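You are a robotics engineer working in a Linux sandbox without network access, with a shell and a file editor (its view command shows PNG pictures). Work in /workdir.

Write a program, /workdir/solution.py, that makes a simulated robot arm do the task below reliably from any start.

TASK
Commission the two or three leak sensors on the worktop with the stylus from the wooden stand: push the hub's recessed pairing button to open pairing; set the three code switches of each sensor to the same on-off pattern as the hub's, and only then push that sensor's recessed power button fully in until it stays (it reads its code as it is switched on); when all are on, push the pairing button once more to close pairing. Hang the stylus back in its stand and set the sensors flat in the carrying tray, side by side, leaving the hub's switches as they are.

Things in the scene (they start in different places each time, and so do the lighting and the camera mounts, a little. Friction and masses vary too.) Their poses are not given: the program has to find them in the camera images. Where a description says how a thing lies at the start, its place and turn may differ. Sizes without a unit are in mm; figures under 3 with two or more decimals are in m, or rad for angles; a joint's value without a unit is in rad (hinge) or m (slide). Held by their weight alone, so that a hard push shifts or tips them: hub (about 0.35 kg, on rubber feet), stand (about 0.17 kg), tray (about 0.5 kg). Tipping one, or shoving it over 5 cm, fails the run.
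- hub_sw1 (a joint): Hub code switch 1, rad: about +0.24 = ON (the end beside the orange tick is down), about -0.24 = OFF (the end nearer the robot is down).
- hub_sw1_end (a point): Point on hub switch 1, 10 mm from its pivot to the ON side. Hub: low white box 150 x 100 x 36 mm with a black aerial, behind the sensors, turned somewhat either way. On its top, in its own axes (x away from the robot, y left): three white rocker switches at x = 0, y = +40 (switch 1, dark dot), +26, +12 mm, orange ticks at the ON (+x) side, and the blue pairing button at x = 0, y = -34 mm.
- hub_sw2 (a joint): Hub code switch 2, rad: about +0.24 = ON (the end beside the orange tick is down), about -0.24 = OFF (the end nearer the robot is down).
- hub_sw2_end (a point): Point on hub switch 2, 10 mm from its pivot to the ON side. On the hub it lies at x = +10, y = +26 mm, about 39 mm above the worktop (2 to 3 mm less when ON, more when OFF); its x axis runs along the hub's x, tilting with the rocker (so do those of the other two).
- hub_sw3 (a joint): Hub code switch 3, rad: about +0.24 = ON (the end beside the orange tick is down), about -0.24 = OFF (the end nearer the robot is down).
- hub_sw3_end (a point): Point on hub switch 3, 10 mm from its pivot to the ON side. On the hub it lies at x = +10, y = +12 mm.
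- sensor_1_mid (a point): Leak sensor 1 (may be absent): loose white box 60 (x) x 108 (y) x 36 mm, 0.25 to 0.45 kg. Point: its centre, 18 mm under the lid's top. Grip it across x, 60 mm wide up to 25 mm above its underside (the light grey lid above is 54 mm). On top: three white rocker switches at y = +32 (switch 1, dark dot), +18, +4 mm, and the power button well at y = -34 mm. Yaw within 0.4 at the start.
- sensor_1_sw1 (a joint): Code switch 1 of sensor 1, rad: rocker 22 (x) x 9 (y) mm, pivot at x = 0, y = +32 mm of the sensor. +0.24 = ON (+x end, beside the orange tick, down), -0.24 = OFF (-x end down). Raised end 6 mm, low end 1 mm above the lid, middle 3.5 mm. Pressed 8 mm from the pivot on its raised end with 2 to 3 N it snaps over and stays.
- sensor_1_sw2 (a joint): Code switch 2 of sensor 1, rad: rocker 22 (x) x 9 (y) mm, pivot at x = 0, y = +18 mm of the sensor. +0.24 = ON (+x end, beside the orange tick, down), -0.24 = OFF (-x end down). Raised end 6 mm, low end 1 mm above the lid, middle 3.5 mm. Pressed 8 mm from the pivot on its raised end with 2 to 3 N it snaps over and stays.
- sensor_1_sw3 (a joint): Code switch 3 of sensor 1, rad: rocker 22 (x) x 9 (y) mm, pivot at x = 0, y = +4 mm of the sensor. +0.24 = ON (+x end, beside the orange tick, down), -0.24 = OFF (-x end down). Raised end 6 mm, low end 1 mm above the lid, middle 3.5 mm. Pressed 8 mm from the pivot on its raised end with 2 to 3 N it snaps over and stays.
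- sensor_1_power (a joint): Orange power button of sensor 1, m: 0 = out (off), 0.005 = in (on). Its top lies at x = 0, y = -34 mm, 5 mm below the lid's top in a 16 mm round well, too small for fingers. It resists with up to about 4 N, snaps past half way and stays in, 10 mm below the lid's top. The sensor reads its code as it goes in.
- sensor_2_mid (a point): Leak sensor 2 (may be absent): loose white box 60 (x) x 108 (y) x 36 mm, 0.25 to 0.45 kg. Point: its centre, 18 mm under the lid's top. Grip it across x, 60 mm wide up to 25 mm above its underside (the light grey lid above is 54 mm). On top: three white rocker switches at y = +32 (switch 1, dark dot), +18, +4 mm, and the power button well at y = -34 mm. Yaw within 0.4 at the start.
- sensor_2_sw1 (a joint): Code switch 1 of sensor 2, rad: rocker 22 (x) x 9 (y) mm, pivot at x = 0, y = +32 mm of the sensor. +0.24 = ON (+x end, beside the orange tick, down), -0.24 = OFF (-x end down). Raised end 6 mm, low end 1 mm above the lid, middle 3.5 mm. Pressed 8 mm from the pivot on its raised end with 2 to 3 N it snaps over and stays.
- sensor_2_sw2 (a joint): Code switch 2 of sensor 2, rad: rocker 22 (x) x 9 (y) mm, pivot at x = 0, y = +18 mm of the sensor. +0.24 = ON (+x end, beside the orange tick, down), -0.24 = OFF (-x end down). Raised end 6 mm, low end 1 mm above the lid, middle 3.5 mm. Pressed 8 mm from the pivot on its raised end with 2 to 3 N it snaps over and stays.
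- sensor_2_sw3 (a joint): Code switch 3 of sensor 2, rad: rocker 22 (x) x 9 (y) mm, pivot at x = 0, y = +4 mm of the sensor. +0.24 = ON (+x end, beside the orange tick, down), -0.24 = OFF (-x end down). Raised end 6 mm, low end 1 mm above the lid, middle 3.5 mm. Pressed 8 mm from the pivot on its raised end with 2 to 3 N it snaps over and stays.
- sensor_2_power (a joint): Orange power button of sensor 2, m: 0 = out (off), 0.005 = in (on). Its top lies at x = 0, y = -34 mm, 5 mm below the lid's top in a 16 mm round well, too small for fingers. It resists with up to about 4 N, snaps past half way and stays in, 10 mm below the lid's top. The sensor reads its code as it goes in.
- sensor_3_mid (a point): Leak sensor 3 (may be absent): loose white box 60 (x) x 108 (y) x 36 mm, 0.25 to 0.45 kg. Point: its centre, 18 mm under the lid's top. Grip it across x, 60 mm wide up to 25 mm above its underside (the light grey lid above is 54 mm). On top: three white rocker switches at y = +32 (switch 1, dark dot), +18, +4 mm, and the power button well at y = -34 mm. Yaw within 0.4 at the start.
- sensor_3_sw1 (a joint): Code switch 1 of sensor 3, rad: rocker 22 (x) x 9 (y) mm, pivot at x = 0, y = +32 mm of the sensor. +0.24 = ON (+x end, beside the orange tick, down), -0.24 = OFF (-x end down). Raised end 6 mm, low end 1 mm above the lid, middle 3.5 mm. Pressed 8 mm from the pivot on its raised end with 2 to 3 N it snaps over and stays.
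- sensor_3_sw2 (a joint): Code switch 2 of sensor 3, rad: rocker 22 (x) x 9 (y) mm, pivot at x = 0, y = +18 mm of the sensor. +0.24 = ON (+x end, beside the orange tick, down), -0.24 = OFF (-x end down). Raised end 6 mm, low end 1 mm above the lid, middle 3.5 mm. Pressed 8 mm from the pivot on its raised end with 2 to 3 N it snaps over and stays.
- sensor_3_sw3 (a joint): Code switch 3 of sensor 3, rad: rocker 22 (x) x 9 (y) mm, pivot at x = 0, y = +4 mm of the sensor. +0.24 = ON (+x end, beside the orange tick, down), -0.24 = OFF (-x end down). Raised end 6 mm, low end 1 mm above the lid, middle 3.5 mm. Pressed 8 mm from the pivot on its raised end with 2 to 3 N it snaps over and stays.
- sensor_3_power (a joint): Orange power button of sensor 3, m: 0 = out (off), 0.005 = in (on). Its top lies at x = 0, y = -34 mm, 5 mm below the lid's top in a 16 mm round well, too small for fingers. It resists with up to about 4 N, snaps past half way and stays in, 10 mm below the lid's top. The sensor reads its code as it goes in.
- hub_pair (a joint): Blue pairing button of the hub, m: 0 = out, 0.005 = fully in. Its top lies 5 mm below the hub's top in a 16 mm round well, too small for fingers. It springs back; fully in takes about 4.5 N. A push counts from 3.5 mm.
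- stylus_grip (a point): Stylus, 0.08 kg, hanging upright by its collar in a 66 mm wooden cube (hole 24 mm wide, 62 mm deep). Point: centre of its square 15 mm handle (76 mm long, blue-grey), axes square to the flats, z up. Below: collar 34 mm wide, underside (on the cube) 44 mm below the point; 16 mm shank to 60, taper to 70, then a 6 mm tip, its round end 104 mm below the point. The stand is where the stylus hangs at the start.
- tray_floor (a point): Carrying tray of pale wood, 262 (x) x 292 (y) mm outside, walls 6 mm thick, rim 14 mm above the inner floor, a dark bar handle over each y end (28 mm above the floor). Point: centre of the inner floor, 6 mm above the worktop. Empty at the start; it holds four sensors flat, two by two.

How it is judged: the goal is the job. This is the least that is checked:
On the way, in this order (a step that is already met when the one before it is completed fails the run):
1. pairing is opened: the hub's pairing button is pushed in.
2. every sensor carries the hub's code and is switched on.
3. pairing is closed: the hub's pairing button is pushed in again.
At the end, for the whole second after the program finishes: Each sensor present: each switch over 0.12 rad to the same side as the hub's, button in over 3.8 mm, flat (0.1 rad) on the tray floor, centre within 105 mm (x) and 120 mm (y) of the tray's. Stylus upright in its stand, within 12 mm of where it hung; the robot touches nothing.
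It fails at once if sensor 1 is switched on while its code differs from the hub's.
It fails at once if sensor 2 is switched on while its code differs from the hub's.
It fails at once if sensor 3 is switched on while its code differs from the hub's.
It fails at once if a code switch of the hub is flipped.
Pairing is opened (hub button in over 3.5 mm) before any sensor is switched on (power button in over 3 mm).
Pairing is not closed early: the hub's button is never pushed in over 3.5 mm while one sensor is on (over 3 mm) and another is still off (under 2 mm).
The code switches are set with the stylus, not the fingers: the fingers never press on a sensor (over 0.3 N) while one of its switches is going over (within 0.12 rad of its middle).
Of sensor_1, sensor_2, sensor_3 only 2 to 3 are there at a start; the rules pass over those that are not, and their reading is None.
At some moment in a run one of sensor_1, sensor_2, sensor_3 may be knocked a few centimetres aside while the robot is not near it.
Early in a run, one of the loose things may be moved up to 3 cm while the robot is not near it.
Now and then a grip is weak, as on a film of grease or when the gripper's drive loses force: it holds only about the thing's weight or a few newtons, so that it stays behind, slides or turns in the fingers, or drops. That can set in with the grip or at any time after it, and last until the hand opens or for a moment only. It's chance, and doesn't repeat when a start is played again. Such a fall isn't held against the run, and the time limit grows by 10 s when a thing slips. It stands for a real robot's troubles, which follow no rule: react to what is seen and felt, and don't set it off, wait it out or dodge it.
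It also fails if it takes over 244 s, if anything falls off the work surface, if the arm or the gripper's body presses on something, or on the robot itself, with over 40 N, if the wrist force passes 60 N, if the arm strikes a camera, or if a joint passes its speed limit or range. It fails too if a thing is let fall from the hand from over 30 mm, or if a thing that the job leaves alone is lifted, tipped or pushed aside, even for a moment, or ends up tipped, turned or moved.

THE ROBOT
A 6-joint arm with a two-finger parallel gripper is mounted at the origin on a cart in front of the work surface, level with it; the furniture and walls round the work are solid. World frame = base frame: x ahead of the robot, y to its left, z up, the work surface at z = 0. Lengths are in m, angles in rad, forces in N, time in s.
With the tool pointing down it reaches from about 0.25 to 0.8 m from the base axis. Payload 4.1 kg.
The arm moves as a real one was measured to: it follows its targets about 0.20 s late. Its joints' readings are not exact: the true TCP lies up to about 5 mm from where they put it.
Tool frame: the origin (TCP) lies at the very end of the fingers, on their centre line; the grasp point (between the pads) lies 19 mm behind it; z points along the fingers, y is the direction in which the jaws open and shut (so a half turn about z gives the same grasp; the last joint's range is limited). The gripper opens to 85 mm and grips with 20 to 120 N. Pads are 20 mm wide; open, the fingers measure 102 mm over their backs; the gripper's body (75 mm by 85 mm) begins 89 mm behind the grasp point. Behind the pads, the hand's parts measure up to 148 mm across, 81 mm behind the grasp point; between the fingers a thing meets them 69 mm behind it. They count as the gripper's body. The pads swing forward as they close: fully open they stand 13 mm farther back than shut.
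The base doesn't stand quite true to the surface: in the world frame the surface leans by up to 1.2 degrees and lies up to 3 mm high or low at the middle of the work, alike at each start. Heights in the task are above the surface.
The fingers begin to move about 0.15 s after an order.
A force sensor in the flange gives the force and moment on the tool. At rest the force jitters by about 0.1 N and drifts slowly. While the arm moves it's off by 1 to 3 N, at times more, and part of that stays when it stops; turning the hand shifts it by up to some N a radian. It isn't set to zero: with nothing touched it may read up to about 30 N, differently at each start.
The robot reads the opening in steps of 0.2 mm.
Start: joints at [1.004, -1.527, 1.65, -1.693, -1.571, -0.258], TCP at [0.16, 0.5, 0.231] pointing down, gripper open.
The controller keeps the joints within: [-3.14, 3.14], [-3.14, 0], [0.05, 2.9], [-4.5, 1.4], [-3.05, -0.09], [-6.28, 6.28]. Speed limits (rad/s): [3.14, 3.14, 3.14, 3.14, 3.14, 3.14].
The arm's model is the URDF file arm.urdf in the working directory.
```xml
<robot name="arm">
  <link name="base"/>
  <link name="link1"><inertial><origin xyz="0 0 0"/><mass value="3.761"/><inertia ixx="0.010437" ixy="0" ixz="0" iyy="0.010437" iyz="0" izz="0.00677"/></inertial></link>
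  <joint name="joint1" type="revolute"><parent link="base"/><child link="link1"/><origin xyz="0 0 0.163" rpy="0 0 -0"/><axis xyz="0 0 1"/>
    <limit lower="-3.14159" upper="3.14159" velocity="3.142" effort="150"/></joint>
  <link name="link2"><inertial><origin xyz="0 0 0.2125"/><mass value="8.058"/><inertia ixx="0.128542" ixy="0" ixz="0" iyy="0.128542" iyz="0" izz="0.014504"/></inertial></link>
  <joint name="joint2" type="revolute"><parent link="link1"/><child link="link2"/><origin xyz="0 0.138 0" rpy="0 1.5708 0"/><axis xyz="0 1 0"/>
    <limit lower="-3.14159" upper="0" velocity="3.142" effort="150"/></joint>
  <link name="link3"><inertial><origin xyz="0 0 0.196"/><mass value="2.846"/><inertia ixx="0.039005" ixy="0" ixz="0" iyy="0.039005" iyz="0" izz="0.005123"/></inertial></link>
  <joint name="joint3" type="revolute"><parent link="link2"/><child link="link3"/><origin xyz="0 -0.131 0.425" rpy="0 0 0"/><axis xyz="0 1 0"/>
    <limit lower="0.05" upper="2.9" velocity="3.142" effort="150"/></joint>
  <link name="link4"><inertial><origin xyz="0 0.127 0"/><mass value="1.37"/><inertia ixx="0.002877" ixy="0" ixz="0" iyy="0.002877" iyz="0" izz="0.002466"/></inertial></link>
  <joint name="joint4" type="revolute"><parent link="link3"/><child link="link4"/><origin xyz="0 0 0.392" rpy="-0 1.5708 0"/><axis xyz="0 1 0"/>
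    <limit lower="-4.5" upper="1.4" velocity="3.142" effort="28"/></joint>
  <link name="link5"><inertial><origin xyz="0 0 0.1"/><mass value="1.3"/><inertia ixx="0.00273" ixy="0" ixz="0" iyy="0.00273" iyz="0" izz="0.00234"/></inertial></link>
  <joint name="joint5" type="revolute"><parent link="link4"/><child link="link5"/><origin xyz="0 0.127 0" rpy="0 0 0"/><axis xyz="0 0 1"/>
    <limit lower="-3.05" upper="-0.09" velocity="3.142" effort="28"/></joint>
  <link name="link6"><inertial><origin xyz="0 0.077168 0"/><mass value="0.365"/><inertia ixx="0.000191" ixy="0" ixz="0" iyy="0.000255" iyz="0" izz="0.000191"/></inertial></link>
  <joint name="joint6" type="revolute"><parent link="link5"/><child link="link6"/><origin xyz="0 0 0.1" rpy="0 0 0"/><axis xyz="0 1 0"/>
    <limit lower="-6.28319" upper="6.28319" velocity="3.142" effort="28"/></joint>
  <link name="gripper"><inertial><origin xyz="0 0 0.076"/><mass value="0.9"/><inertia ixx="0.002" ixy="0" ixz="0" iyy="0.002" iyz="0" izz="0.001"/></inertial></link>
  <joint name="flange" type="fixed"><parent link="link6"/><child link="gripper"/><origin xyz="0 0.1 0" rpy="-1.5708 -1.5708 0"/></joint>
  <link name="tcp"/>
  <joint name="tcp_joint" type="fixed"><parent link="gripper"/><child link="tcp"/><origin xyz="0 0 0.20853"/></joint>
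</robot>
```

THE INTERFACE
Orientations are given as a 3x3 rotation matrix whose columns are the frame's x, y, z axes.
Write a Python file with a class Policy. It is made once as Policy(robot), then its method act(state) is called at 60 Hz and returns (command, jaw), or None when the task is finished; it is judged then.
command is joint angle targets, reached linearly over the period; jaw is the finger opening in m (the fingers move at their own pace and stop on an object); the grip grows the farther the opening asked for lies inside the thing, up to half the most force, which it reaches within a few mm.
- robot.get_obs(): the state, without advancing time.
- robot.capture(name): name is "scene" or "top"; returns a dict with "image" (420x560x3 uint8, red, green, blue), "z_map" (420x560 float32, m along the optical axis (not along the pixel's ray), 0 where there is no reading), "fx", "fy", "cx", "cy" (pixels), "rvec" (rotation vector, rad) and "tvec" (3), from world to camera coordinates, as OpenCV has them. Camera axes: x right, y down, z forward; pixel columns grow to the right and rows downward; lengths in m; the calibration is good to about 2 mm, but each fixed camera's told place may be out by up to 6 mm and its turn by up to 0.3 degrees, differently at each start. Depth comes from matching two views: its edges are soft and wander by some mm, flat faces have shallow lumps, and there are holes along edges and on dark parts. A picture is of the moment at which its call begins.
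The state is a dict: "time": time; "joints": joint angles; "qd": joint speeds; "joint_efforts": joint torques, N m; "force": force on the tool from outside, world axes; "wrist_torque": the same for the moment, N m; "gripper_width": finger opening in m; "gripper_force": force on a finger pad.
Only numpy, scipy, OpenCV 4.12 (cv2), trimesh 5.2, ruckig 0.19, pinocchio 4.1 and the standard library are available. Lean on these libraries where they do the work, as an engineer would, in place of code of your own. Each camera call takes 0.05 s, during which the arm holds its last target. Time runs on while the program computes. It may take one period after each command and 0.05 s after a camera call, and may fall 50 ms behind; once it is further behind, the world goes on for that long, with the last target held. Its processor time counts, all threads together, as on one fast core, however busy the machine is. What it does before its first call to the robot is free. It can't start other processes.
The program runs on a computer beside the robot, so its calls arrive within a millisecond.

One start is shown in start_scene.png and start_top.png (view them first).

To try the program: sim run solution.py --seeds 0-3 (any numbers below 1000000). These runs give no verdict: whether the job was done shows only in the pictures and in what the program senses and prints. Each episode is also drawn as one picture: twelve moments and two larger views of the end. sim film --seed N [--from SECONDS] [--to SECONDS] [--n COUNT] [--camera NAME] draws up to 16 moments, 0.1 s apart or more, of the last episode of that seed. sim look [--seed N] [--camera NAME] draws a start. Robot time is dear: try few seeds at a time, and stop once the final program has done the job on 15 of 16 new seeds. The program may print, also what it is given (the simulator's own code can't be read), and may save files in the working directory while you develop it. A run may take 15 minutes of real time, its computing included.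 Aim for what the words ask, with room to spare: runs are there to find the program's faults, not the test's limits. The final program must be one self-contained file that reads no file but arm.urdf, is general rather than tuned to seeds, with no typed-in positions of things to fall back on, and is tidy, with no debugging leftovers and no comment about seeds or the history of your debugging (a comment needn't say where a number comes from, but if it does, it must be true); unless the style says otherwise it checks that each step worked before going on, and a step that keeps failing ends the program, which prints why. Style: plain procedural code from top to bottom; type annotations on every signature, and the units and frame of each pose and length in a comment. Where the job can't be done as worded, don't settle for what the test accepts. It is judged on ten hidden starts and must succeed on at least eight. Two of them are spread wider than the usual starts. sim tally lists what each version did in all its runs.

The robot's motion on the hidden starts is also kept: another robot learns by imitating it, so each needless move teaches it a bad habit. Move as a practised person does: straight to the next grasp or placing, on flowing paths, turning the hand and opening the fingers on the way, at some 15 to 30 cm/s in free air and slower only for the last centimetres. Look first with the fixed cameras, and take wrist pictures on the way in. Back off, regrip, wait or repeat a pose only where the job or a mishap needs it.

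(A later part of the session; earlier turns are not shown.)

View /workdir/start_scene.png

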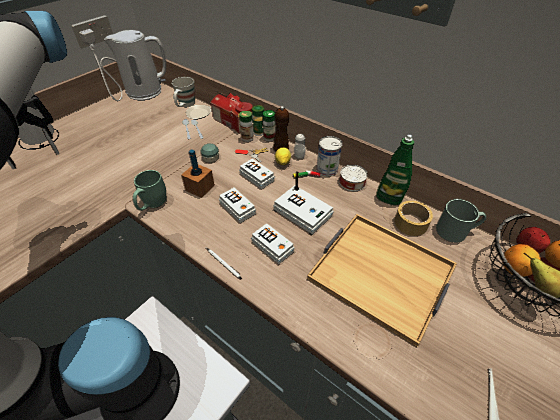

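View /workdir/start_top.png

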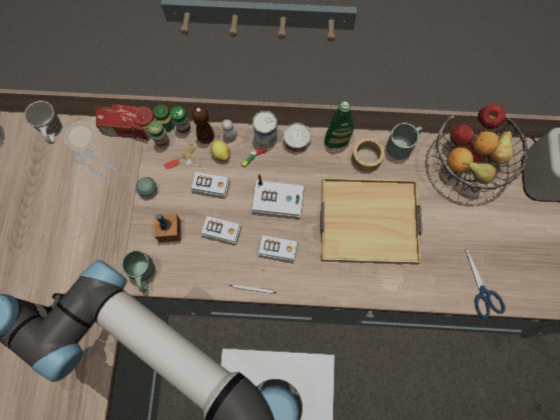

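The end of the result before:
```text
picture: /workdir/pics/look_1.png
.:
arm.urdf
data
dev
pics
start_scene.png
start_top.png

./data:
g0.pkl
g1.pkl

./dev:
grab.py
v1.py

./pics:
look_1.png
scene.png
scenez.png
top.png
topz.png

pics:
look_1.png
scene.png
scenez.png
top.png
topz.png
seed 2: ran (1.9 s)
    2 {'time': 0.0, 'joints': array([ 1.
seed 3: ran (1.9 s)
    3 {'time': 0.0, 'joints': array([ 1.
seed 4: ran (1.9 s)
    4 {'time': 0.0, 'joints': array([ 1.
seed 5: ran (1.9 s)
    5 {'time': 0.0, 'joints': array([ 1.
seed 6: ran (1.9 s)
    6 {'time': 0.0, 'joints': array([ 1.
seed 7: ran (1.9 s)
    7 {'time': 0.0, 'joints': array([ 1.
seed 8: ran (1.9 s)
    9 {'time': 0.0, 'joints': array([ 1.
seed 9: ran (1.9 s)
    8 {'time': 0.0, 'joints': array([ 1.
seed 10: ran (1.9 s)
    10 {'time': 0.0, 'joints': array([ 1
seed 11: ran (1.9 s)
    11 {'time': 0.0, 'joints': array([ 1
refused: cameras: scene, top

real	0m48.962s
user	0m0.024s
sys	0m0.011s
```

```bash
cd /workdir; mv data/g0.pkl data/t; mv data/g1.pkl data/g0.pkl; mv data/t data/g1.pkl;  mv data/g8.pkl data/t; mv data/g9.pkl data/g8.pkl; mv data/t data/g9.pkl
cat > dev/v2.py <<'E'
import numpy as np, pickle, cv2
for n in ('top','scene'):
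    L=[pickle.load(open(f'data/g{k}.pkl','rb'))[n][0]['image'][...,::-1] for k in range(12)]
    cv2.imwrite(f'pics/{n}.png',np.vstack([np.hstack(L[i*3:i*3+3]) for i in range(4)]))
E
python dev/v2.py
```

View /workdir/pics/top.png

View /workdir/pics/scene.png

View /workdir/pics/look_1.png

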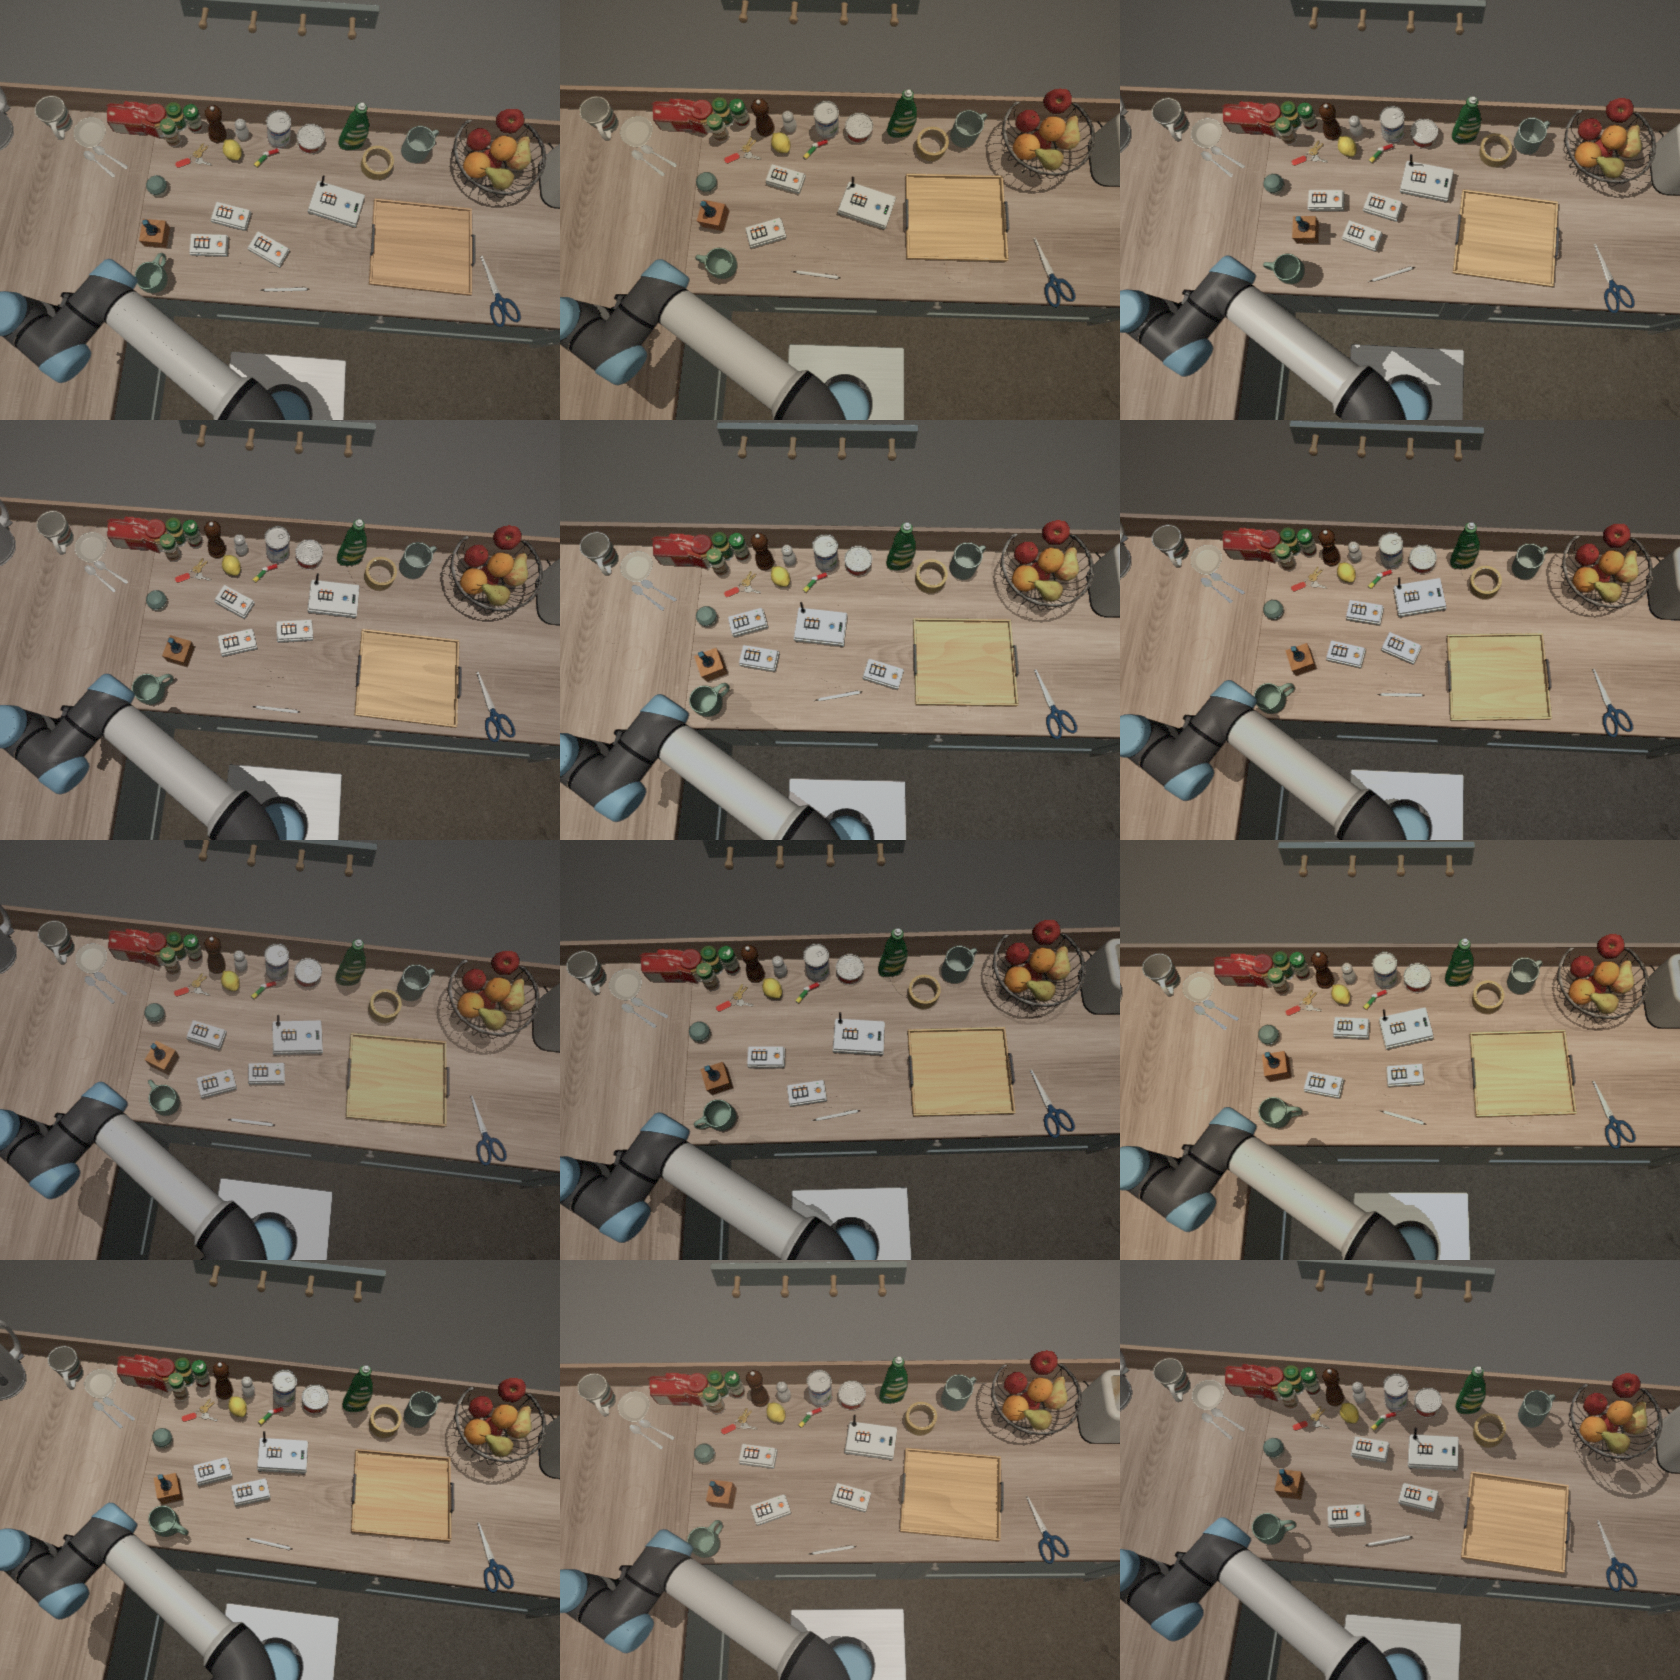

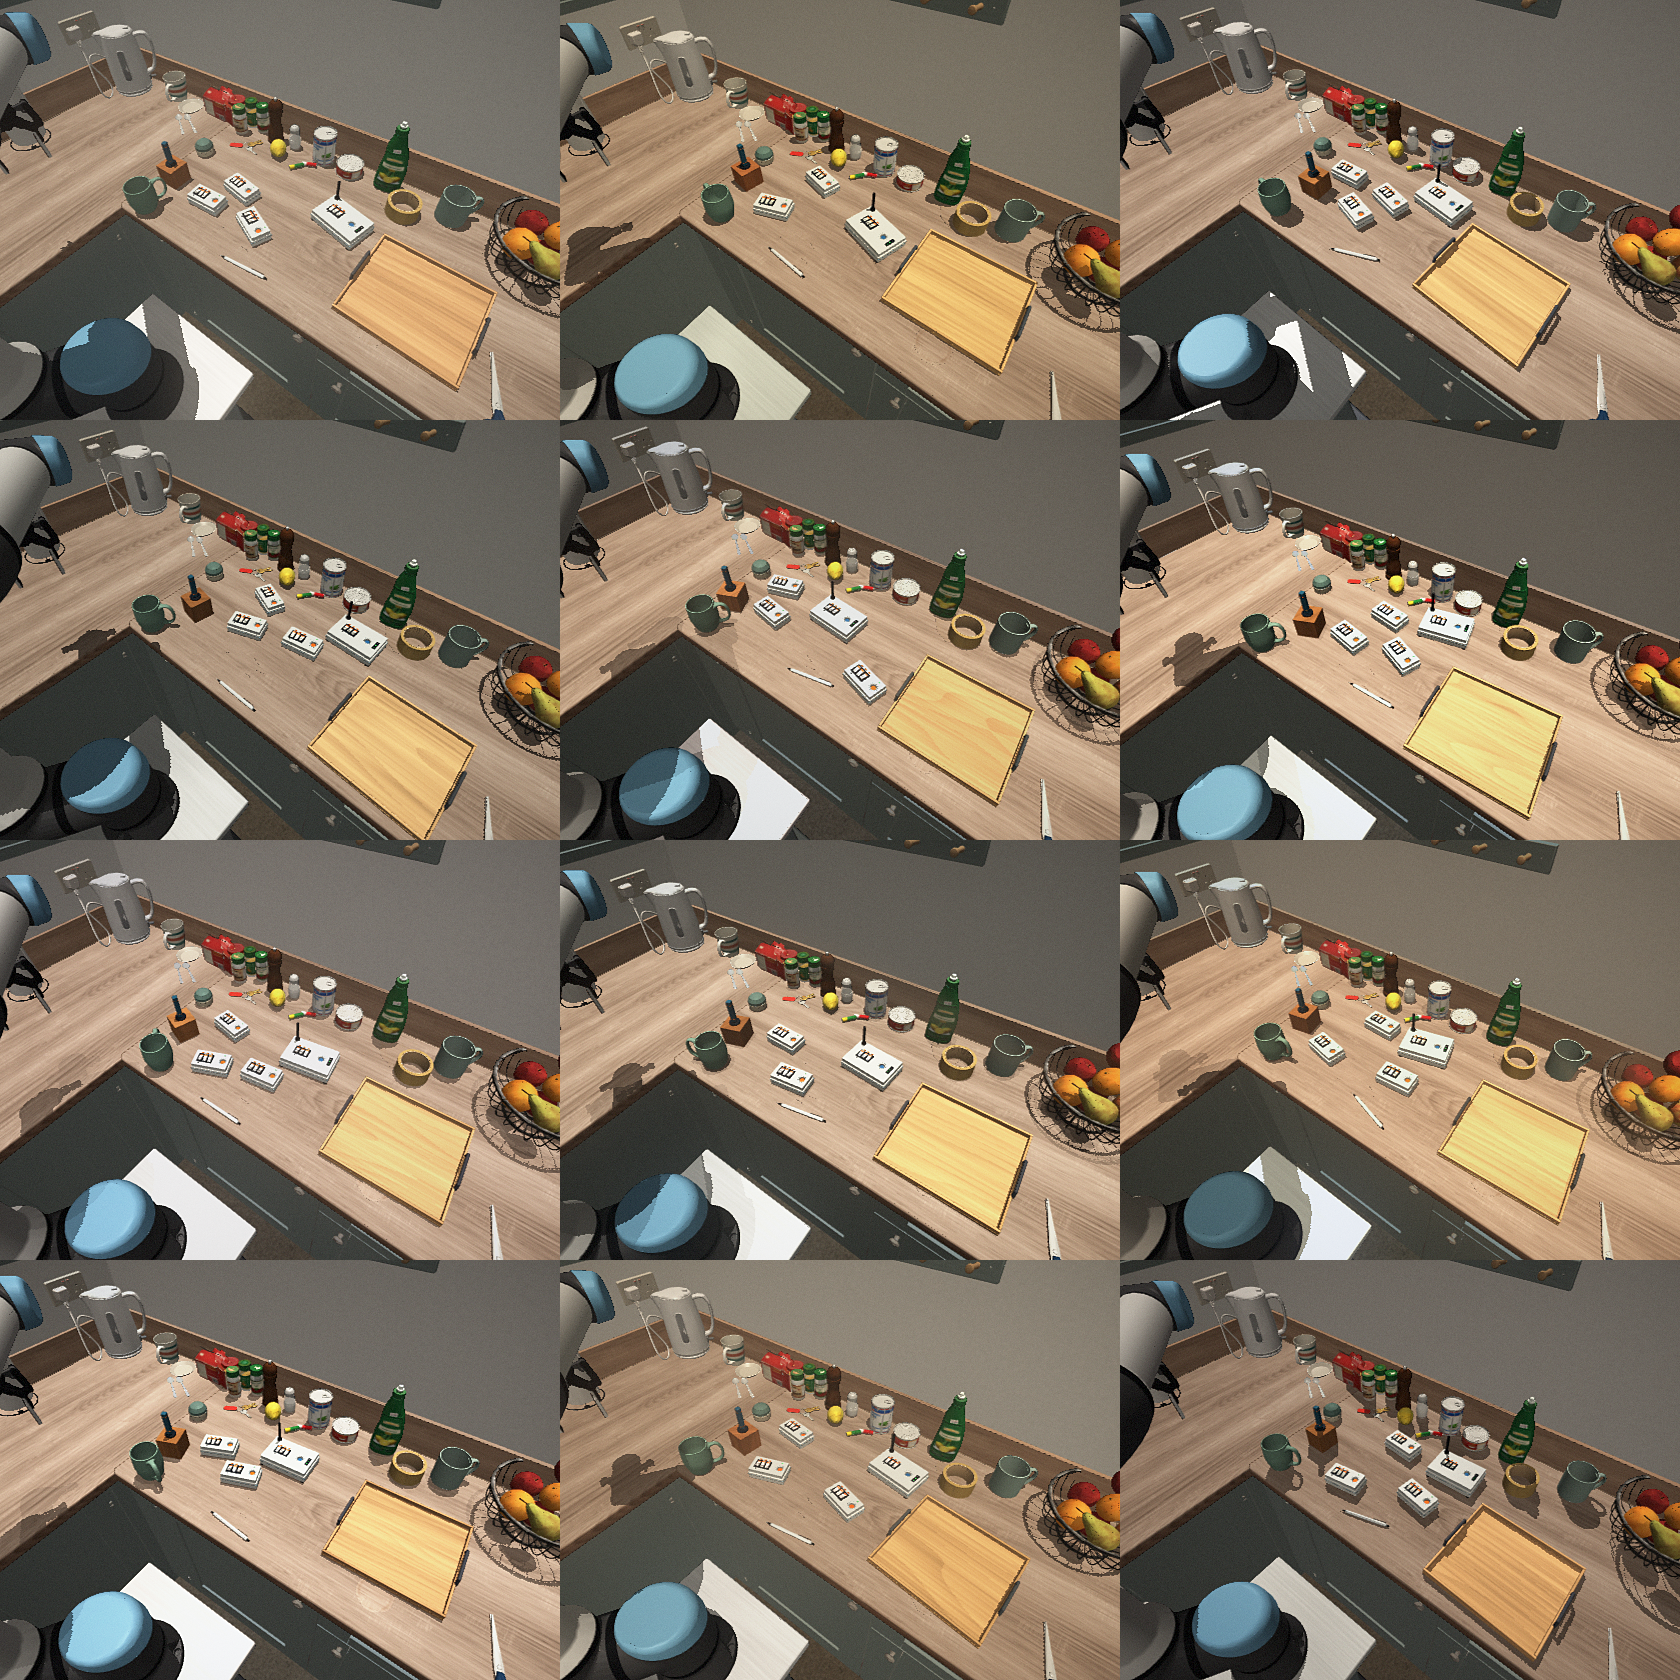

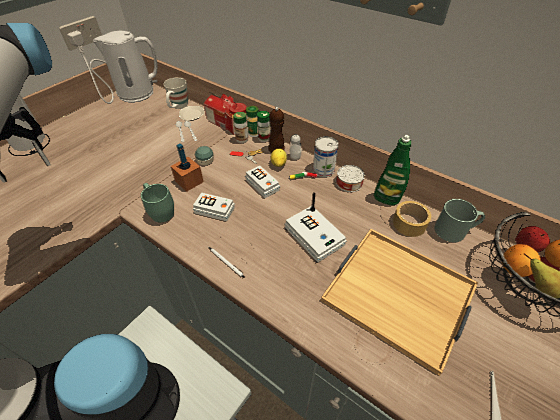

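```bash
cd /workdir; cat > dev/common.py <<'E'
import numpy as np, pickle, cv2
def load(k): return pickle.load(open(f'/workdir/data/g{k}.pkl','rb'))
def cloud(cs):
    c=cs[0]; zs=np.array([x['z_map'] for x in cs]); n=(zs>0).sum(0); z=zs.sum(0)/np.maximum(n,1)
    R=cv2.Rodrigues(c['rvec'])[0]; v,u=np.mgrid[:420,:560]
    P=(np.stack([(u-c['cx'])/c['fx']*z,(v-c['cy'])/c['fy']*z,z],-1)-c['tvec'])@R
    return P,n>0
def plane(P,ok):
    m=ok&(P[...,0]>.36)&(P[...,0]<.75)&(abs(P[...,1])<.5)&(abs(P[...,2])<.02)
    Q=P[m]; A=np.c_[Q[:,0]-.55,Q[:,1],np.ones(len(Q))]; w=np.ones(len(Q),bool)
    for t in (.008,.005,.003,.003,.003,.003):
        c=np.linalg.lstsq(A[w],Q[w,2],rcond=None)[0]; w=abs(A@c-Q[:,2])<t
    return c
E
cat > dev/v3.py <<'E'
from common import *
L=[];cc=[]
for k in range(12):
    d=load(k); row=[]
    for n in ('top','scene'):
        P,ok=cloud(d[n]); c=plane(P,ok); row+=list(c*1000)
        h=P[...,2]-(c[0]*(P[...,0]-.55)+c[1]*P[...,1]+c[2])
        im=np.mean([x['image'] for x in d[n]],0)
        m=ok&(abs(h-.036)<.008)&(im.min(2)>.75*im.max(2))&(im.min(2)>90)&(P[...,0]>.35)&(P[...,0]<.78)&(abs(P[...,1])<.4)
        N,lab,st,ce=cv2.connectedComponentsWithStats(cv2.morphologyEx(m.astype(np.uint8),cv2.MORPH_CLOSE,np.ones((3,3))))
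        i=1+st[1:,4].argmax(); u,v=ce[i].astype(int)
        row+=[np.median(h[lab==i])*1000]
        if k<4: L.append(cv2.resize(im[v-26:v+22,u-34:u+34,::-1].astype(np.uint8),None,fx=10,fy=10,interpolation=cv2.INTER_NEAREST))
    print(k,np.round(row,1)); cc.append(row)
print(np.round(np.mean(cc,0),1),np.round(np.std(cc,0),1))
cv2.imwrite('pics/a.png',np.vstack([np.hstack(L[i*2:i*2+2]) for i in range(4)]))
E
PYTHONPATH=dev python dev/v3.py
```

View /workdir/pics/a.png

```text
Traceback (most recent call last):
  File "/workdir/dev/v3.py", line 1, in <module>
    from common import *
  File "/workdir/dev/common.py", line 1, in <module>
    import numpy as np, pickle, cv2
ModuleNotFoundError: No module named 'cv2'
```

```text
The path /workdir/pics/a.png does not exist. Please provide a valid path.
```

```bash
cd /workdir; echo $PYTHONPATH; python dev/v3.py
```

View /workdir/pics/a.png

```text
0 [-16.9   0.9   9.   34.5 -16.1   1.1   6.8  33.6]
1 [-14.5   3.7   2.4  35.1  -2.6   0.4   1.4  34.2]
2 [-10.8   5.3  10.5  35.8 -19.    5.9  -0.4  36. ]
3 [-16.4  -0.7   5.   34.6 -19.9  -2.9   1.7  36.4]
4 [-21.3   0.4  -0.5  35.  -24.6  -1.9   4.   35.7]
5 [-16.6   4.6  -8.3  35.5 -18.1   2.6   3.9  36.1]
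6 [-13.3  -2.7   4.5  35.7 -12.1  -2.5  10.4  34.3]
7 [-11.3   1.9   4.4  35.8 -21.5  -0.1   2.4  35.6]
8 [-14.    1.3   9.3  33.5 -11.1  -5.8   8.5  35.8]
9 [-8.6  1.9 12.4 34.  -7.4  5.9  9.9 35.4]
10 [-16.1   6.1   2.2  35.6 -19.8   1.    7.8  35.8]
11 [-18.9   2.7   4.   34.5 -29.3  -0.2   0.6  36. ]
[-14.9   2.1   4.6  35.  -16.8   0.3   4.7  35.4] [3.4 2.4 5.3 0.7 7.1 3.3 3.6 0.8]
```

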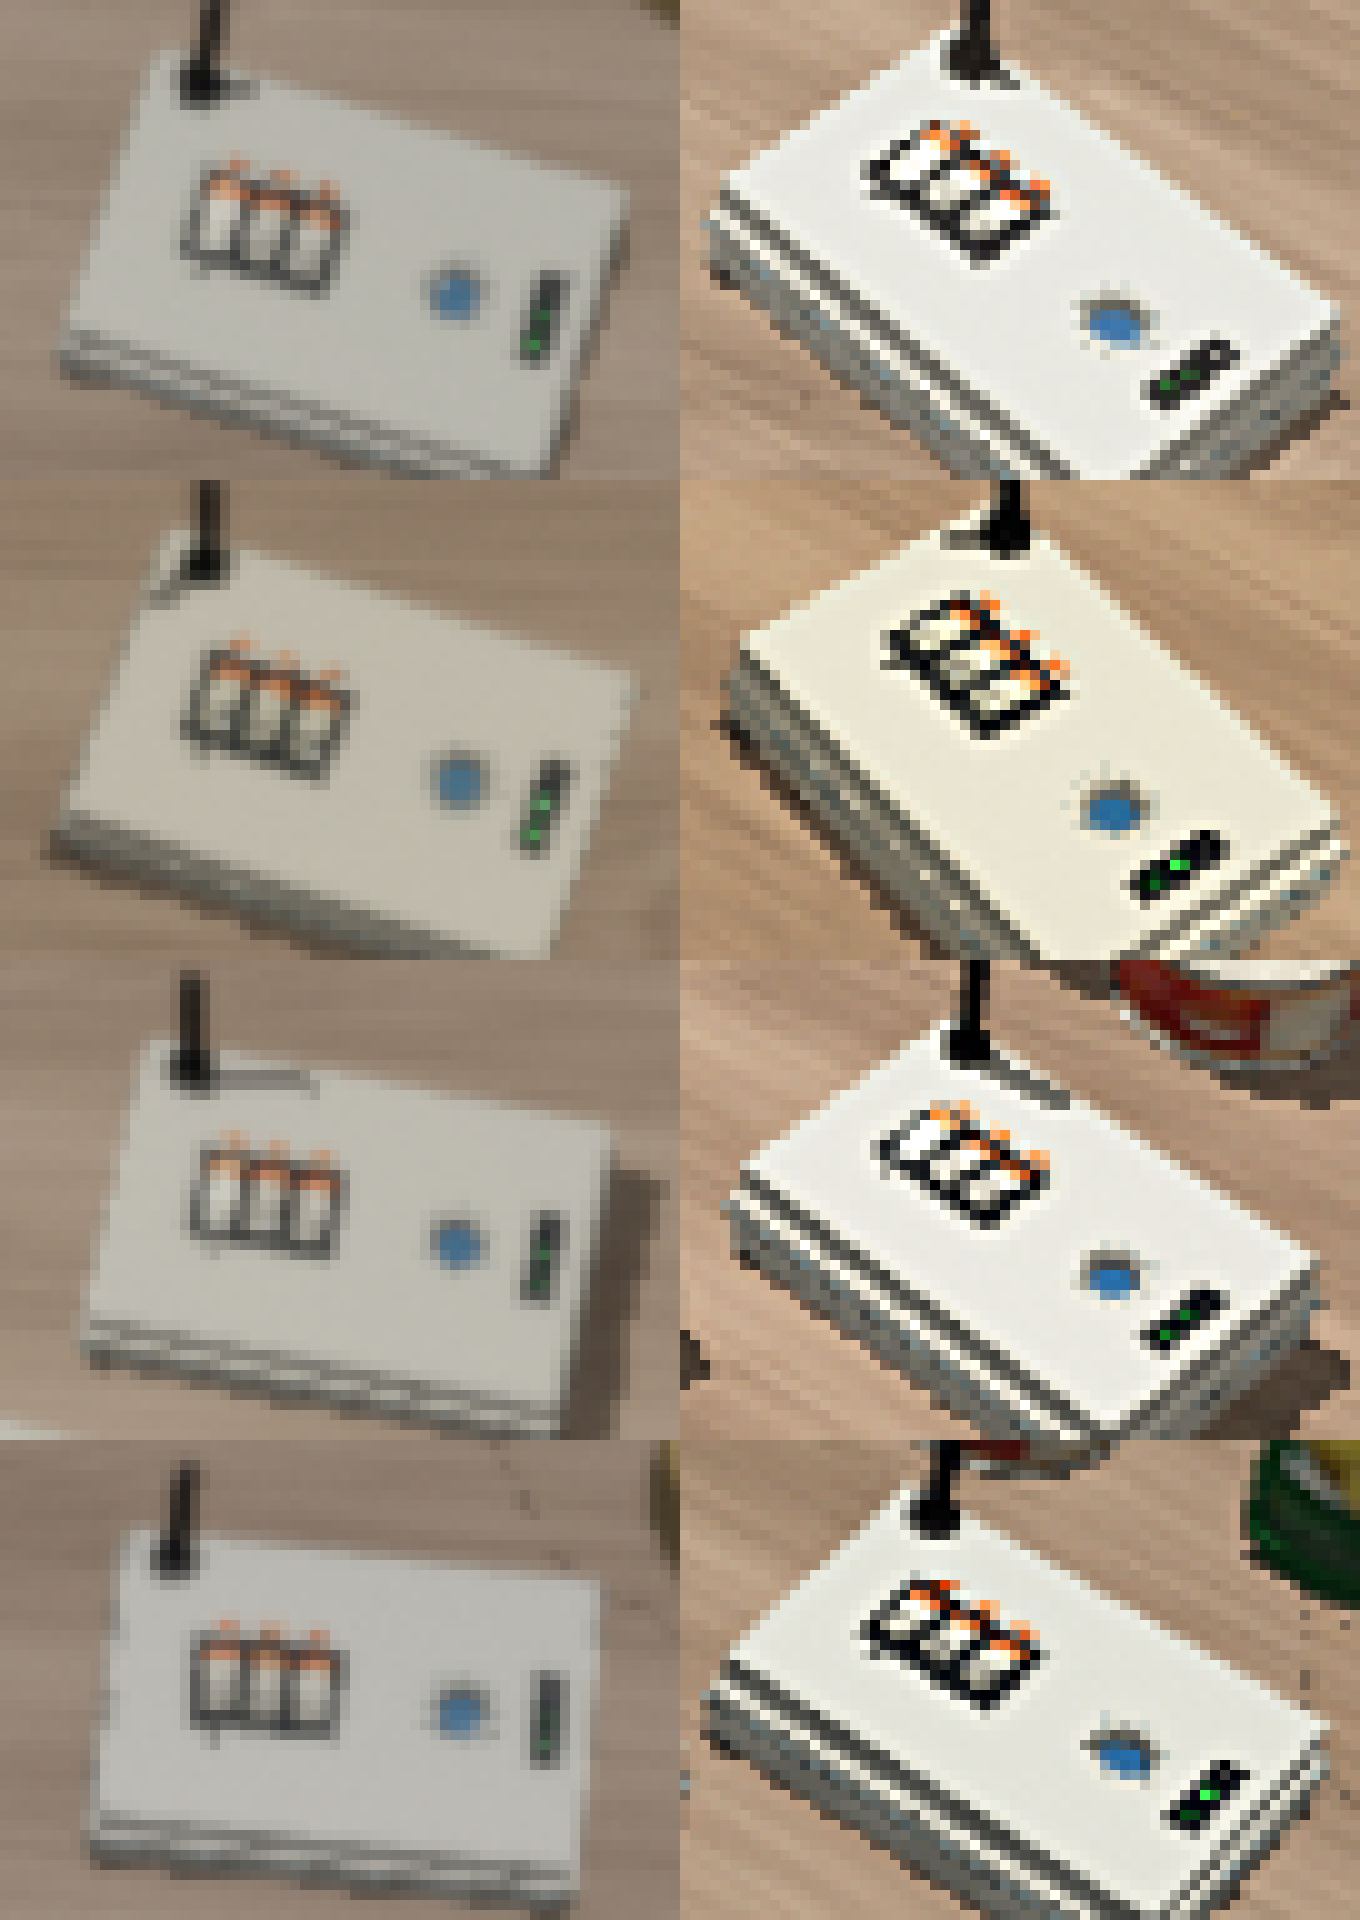

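```bash
cd /workdir; cat > dev/v4.py <<'E'
from common import *
np.set_printoptions(linewidth=250)
d=load(0)
im=np.mean([x['image'] for x in d['top']],0)
for ch in range(3): print(im[234:255,214:230,ch].round().astype(int))
im=np.mean([x['image'] for x in d['scene']],0)
for ch in range(3): print(im[215:236,326-6:326+12,ch].round().astype(int))
for n in ('top','scene'):
    ims=np.array([x['image'] for x in d[n]]).astype(float); r=(ims-ims.mean(0))[:,:60,300:500]
    print(n,r.std(),(r[:,:,1:]*r[:,:,:-1]).mean()/r.var(),(r[:,1:]*r[:,:-1]).mean()/r.var(),(r[...,0]*r[...,1]).mean()/r.var(), ims.mean((1,2,3)))
E
python dev/v4.py
```

```text
[[164 165 164 165 165 165 163 158 158 157 156 156 149 145 145 146]
 [189 188 188 188 188 187 186 187 188 188 188 181 160 147 144 146]
 [191 191 191 191 191 183 174 189 190 191 189 177 144 145 133 142]
 [191 190 191 191 190 180 165 188 190 191 190 176 130 113 106 118]
 [191 190 191 190 191 189 186 190 190 191 189 176 127  99  83 106]
 [191 191 191 190 188 185 182 188 189 191 190 176 126 100  86  91]
 [191 190 188 184 170 169 172 177 181 188 189 176 124  98  88 108]
 [191 188 175 160 133 136 150 159 174 180 189 174 114  91  87 112]
 [191 186 171 140 146 176 192 179 168 178 189 174 112  91  86 112]
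 [188 179 167 152 190 202 204 192 167 182 188 172 112  94  86 113]
 [190 184 164 163 204 208 206 194 165 183 185 160 111  94  86 113]
 [191 188 172 169 198 202 202 194 174 182 185 158 106  87  85 112]
 [191 191 187 176 168 170 176 173 185 190 184 159 109  86  80 108]
 [193 191 189 183 184 178 186 182 190 191 184 155 109  89  81 108]
 [192 193 191 191 192 191 192 191 191 190 180 143 105  83  86 119]
 [192 192 192 192 192 193 192 192 192 192 180 141 105  86 108 146]
 [192 192 192 192 192 192 192 192 192 192 180 139 106  91 110 148]
 [188 188 188 189 189 191 192 192 192 190 177 128 102  92 110 148]
 [167 168 165 165 171 181 182 182 182 181 168 124 102  90 106 142]
 [137 135 127 126 129 132 131 132 133 132 130 120 100  83  93 127]
 [150 154 154 156 158 161 162 163 166 165 166 155 113  90 111 150]]
[[154 155 155 156 156 156 152 147 145 145 144 143 135 128 127 128]
 [186 186 186 186 186 186 185 185 186 186 186 178 154 135 127 128]
 [190 190 189 190 189 185 182 188 189 190 188 176 141 140 120 126]
 [189 189 190 190 189 185 179 188 189 190 188 175 128 109  96 104]
 [190 190 190 189 189 188 187 189 189 189 188 175 125  96  76  94]
 [189 189 190 189 187 185 182 187 188 190 189 175 124  97  80  80]
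 [190 189 188 183 171 169 171 177 181 188 188 175 123  95  81  94]
 [190 187 176 159 128 122 131 151 173 181 188 172 112  90  80  99]
 [190 186 169 132 109 118 135 142 161 178 187 173 110  90  79  98]
 [188 180 164 121 121 122 124 123 141 179 187 170 110  90  78 100]
 [188 183 161 128 133 128 125 122 139 180 183 158 109  91  77 100]
 [190 187 171 151 152 129 128 137 156 180 183 157 105  84  76  98]
 [190 190 186 171 150 132 141 156 182 187 183 157 107  83  70  96]
 [191 190 188 184 182 177 183 182 189 189 182 153 107  86  71  94]
 [190 191 190 189 190 190 190 190 190 189 179 142 104  79  76 104]
 [191 191 190 190 191 191 191 190 191 190 179 140 103  80  94 129]
 [190 190 190 190 190 191 190 191 191 190 178 138 104  86  97 130]
 [186 187 187 187 187 190 190 190 190 189 175 127 100  86  96 130]
 [166 166 164 164 170 180 180 180 180 179 167 122 100  85  93 126]
 [136 133 126 124 128 130 130 131 131 130 128 119 100  79  81 112]
 [147 151 153 154 156 158 160 160 163 162 164 154 113  83  98 133]]
[[142 142 142 143 143 143 139 133 132 132 130 129 120 112 112 112]
 [177 177 177 177 177 176 174 175 176 176 176 168 142 122 111 111]
 [182 181 180 181 180 174 166 179 180 180 179 167 133 130 107 110]
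 [181 181 181 181 180 171 158 178 180 181 180 166 121 102  86  90]
 [181 181 181 181 182 180 178 181 181 181 179 166 118  89  68  82]
 [181 181 181 181 179 176 175 179 180 182 180 166 118  90  71  68]
 [182 181 179 175 164 160 162 169 174 179 180 167 116  88  72  82]
 [181 178 168 151 120 109 118 141 166 174 179 164 106  85  72  86]
 [181 177 161 123  90  83  97 118 151 170 179 165 105  85  70  84]
 [180 172 156 106  79  73  74  84 125 170 179 162 104  85  69  87]
 [181 175 153 109  90  77  75  80 124 172 175 151 103  84  68  87]
 [182 180 163 135 120  84  83 104 142 173 175 149  99  78  68  86]
 [181 181 178 162 136 110 120 144 173 180 174 149 101  78  60  82]
 [182 181 180 176 174 169 174 174 181 181 175 146 100  80  62  81]
 [181 182 182 181 182 182 182 182 182 181 170 134  97  74  66  90]
 [182 182 182 182 182 183 182 182 182 181 170 132  96  74  81 112]
 [181 182 182 181 182 182 182 182 182 181 169 131  97  78  84 115]
 [178 178 178 178 179 181 181 182 182 181 167 120  93  78  84 114]
 [157 158 155 156 162 171 172 172 172 170 158 115  93  77  81 110]
 [128 126 117 116 120 122 122 122 123 123 121 111  92  71  71  98]
 [139 142 144 145 146 148 150 150 154 154 155 146 108  75  85 117]]
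[[240 236 233 234 232 233 232 232 233 233 234 240 250 225 116  35  64 134]
 [237 242 237 234 234 233 233 233 233 233 233 234 237 244 255 150  42  44]
 [119 231 243 239 234 234 233 234 232 232 232 233 234 236 242 255 190  66]
 [103  96 195 241 240 236 233 233 233 233 232 233 232 233 234 240 251 153]
 [158 104  90 161 236 241 235 234 232 233 233 233 234 233 232 234 240 243]
 [234 163 102  97 162 236 242 236 234 233 234 233 233 232 232 232 234 234]
 [189 255 174 114  94 118 232 244 237 234 232 233 233 234 233 233 234 234]
 [123 118 246 230 132 100 119 200 240 239 235 233 233 233 233 233 232 233]
 [ 92 124 152 240 166 118  99  85 195 241 240 235 234 233 232 233 234 233]
 [129 111 125 136 226 245 160 105  96 160 237 240 236 233 233 232 234 232]
 [119 135 126 124 130 208 238 164 112  91 161 237 242 236 234 234 233 233]
 [135 118 122 136 122 122 186 255 202 125 100 118 232 242 238 234 233 234]
 [192 128 113 133 127 112 122 171 250 226 138  95 126 200 240 238 235 234]
 [172 184 119 120 126 137  92 123 151 236 218 138 100  90 196 241 239 235]
 [172 174 183 116 102 127 127 113 126 135 222 242 163  98  95 160 237 242]
 [159 164 170 184 112 108 119 134 101 116 129 207 255 178 113  92 159 237]
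 [142 156 166 164 173 184 120 122 128 137 118 120 114 249 232 127  97 122]
 [155 166 170 168 170 173 101  90 114 133 128 115 123 173 251 171 114  98]
 [168 168 168 170 173 175 177 180 114 122 126 136  91 122 153 236 220 138]
 [165 167 166 162 161 167 175 180 186 112 100 124 126 114 124 139 222 238]
 [171 171 168 174 169 164 164 165 172 180 188 134 116 132 102 114 130 207]]
[[240 236 233 233 232 233 233 233 233 233 234 239 250 223 115  34  64 130]
 [236 241 236 235 234 233 233 233 233 234 233 234 238 244 255 148  42  43]
 [118 232 244 238 234 233 233 234 232 232 232 232 234 235 242 254 190  64]
 [100  92 193 241 240 236 233 233 232 232 232 232 233 233 234 240 251 150]
 [155 102  89 159 236 241 235 234 233 232 233 233 234 233 232 234 239 243]
 [232 162 100  94 158 236 242 236 234 233 233 233 232 233 232 232 234 234]
 [186 254 171 111  91 119 233 243 237 234 232 233 233 234 233 233 234 233]
 [121 114 240 227 128  98 118 198 240 239 235 233 233 232 233 233 232 233]
 [ 96 134 152 234 163 116  96  81 194 241 240 235 234 232 232 233 233 233]
 [124 109 144 140 221 242 158 104  96 157 237 240 236 233 232 232 233 232]
 [116 132 121 127 128 205 236 161 109  90 158 236 242 236 234 233 233 233]
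 [117 116 118 131 119 117 182 255 197 122  98 117 231 242 238 234 233 233]
 [162 112 110 130 125 113 120 167 246 222 135  92 125 199 239 238 235 233]
 [145 154 100 118 122 134  95 133 151 232 213 135  99  87 194 240 239 234]
 [145 147 154  98  95 125 123 111 146 139 217 238 161  96  94 156 236 242]
 [135 136 144 156  92 100 116 129  97 121 128 205 255 174 110  90 158 237]
 [116 128 137 136 146 155 105 120 123 132 118 117 110 244 228 126  95 121]
 [132 142 145 143 143 144  84  80 112 130 126 116 122 169 247 168 111  96]
 [141 142 142 145 148 149 152 150  96 118 123 131  92 132 152 233 216 135]
 [138 139 138 136 134 141 149 151 158  94  92 120 121 112 143 141 217 236]
 [146 145 142 146 142 135 137 139 145 152 158 122 114 129  97 121 128 203]]
[[234 228 226 226 225 225 226 225 225 226 226 232 243 211 111  34  61 119]
 [224 234 230 228 227 225 226 226 225 226 226 227 230 236 252 139  42  45]
 [109 219 236 232 226 227 225 226 224 224 226 225 227 228 235 248 180  62]
 [ 94  85 181 229 234 229 226 226 225 226 224 225 225 227 226 233 244 140]
 [145  94  82 148 223 234 227 227 226 224 225 226 227 226 225 227 232 236]
 [216 148  94  87 149 223 234 230 227 226 226 226 225 225 225 224 227 226]
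 [172 241 158 103  85 109 220 236 230 227 225 226 226 227 226 226 226 227]
 [111 104 226 214 119  90 108 185 228 232 227 226 225 224 225 225 225 226]
 [ 90 132 143 220 150 108  89  75 182 229 232 228 227 225 224 226 226 226]
 [115 100 146 133 208 228 146  96  88 147 225 233 229 226 224 225 226 225]
 [108 121 109 120 119 194 221 149 100  82 148 222 234 230 226 226 226 225]
 [100 108 110 121 108 107 168 242 185 113  90 108 219 234 231 227 226 226]
 [136  96 102 120 114 105 109 155 233 208 125  85 116 186 229 232 228 226]
 [120 127  84 109 114 122  88 130 142 216 201 125  90  79 183 228 232 228]
 [120 122 129  81  87 114 112 103 149 133 203 222 148  88  85 146 224 235]
 [113 116 120 130  74  90 107 120  87 115 118 192 253 160 103  83 146 225]
 [ 96 106 116 114 120 128  90 110 114 123 108 109 101 230 214 116  88 112]
 [104 115 118 118 119 118  69  70 104 120 115 107 113 158 232 154 103  88]
 [118 117 118 119 122 124 126 124  78 109 116 121  86 128 142 217 203 126]
 [116 116 116 116 113 116 124 125 131  78  82 112 112 102 146 135 201 221]
 [122 121 118 122 120 115 113 115 121 126 130 106 105 121  89 115 118 191]]
top 1.627967139156328 0.004213208782310375 0.0025009526116753517 0.7615643484739395 [104.10209325 104.09928146 104.09713577 104.09348498 104.09939342 104.10127834]
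scene 2.619863875928492 -0.07288025169609172 -0.07124821441889476 0.7563466391046637 [116.98830782 116.9847038  116.98424603 116.98272817 116.98706491 116.98241922]
```

```bash
cd /workdir; cat > dev/v5.py <<'E'
from common import *
from scipy.optimize import least_squares
from scipy.spatial.transform import Rotation as Rot
import time
def bench(d):
    c=np.mean([plane(*cloud(d[n])) for n in ('top','scene')],0)
    n=np.array([-c[0],-c[1],1]); n/=np.linalg.norm(n)
    R=Rot.align_vectors([n],[[0,0,1]])[0].as_matrix(); mid=np.array([.55,0,0])
    return R, mid+[0,0,np.clip(c[2],-.003,.003)]-R@mid
def cam(cs,B):
    c=cs[0]; R=cv2.Rodrigues(c['rvec'])[0]
    return dict(K=np.array([[c['fx'],0,c['cx']],[0,c['fy'],c['cy']],[0,0,1]]),R=R@B[0],t=R@B[1]+c['tvec'],im=np.mean([x['image'] for x in cs],0).astype(np.float32))
def H(c,pose,z):
    x,y,a=pose; ca,sa=np.cos(a),np.sin(a)
    return c['K']@(c['R']@np.array([[ca,-sa,x],[sa,ca,y],[0,0,z]])+np.outer(c['t'],[0,0,1]))
def rect(c,pose,z,half,res,interp=cv2.INTER_LINEAR):
    nx,ny=int(round(2*half[0]/res))+1,int(round(2*half[1]/res))+1
    A=np.array([[0,-res,half[0]],[-res,0,half[1]],[0,0,1]])
    return cv2.warpPerspective(c['im'],H(c,pose,z)@A,(ny,nx),flags=interp|cv2.WARP_INVERSE_MAP)
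def templ(kind,a,res,half):
    n=int(round(2*half/res))+1; g=half-np.arange(n)*res; X,Y=np.meshgrid(g,g,indexing='ij'); x=(np.cos(a)*X+np.sin(a)*Y)*1e3; y=(-np.sin(a)*X+np.cos(a)*Y)*1e3
    im=np.zeros((n,n,3),np.float32)+(150,130,110); hx,hy,y0,col=(27,51,18,(230,110,40)) if kind=='s' else (47,72,26,(60,110,170))
    im[(abs(x)<hx)&(abs(y)<hy)]=220; im[(abs(x)<14)&(abs(y-y0)<22)]=50
    for k in(-14,0,14):
        im[(abs(x-1)<11)&(abs(y-y0-k)<4.5)]=220; im[(abs(x-9)<3)&(abs(y-y0-k)<4.5)]=(230,110,40)
    im[np.hypot(x,y+34)<7.5]=col
    return cv2.GaussianBlur(im,(0,0),1.),((abs(x)<min(hx+4,40))&(abs(y)<min(hy+4,56))).astype(np.float32)
def find(c,kind):
    res=.002; half=.064; im=rect(c,(.55,.05,0),.036,(.26,.4),res)
    As=np.arange(-.6,.61,.05); S=np.array([cv2.matchTemplate(im,t,cv2.TM_CCOEFF_NORMED,mask=m) for t,m in (templ(kind,a,res,half) for a in As)])
    out=[]
    for i in range(4 if kind=='s' else 2):
        k,r,cc=np.unravel_index(S.argmax(),S.shape); out.append((.55+.26-half-r*res,.05+.4-half-cc*res,As[k],S.max())); S[:,max(r-20,0):r+20,max(cc-30,0):cc+30]=0
    return np.array(out)
if __name__=='__main__':
  np.set_printoptions(precision=3,suppress=True,linewidth=200); res={}
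  for k in range(12):
    d=load(k); B=bench(d)
    for n in ('top','scene'):
        c=cam(d[n],B); s=find(c,'s'); h=find(c,'h'); res[k,n]=(s,h); print(k,n,s[:,3],h[:,3],h[0,:3])
  pickle.dump(res,open('data/coarse.pkl','wb'))
E
time python dev/v5.py
```

```text
Traceback (most recent call last):
  File "/workdir/dev/v5.py", line 40, in <module>
    c=cam(d[n],B); s=find(c,'s'); h=find(c,'h'); res[k,n]=(s,h); print(k,n,s[:,3],h[:,3],h[0,:3])
                     ~~~~^^^^^^^
  File "/workdir/dev/v5.py", line 30, in find
    As=np.arange(-.6,.61,.05); S=np.array([cv2.matchTemplate(im,t,cv2.TM_CCOEFF_NORMED,mask=m) for t,m in (templ(kind,a,res,half) for a in As)])
                                           ~~~~~~~~~~~~~~~~~^^^^^^^^^^^^^^^^^^^^^^^^^^^^^^^^^^
cv2.error: OpenCV(4.12.0) /io/opencv/modules/imgproc/src/templmatch.cpp:1168: error: (-215:Assertion failed) (depth == CV_8U || depth == CV_32F) && type == _templ.type() && _img.dims() <= 2 in function 'matchTemplate'


real	0m0.498s
user	0m0.939s
sys	0m0.105s
```

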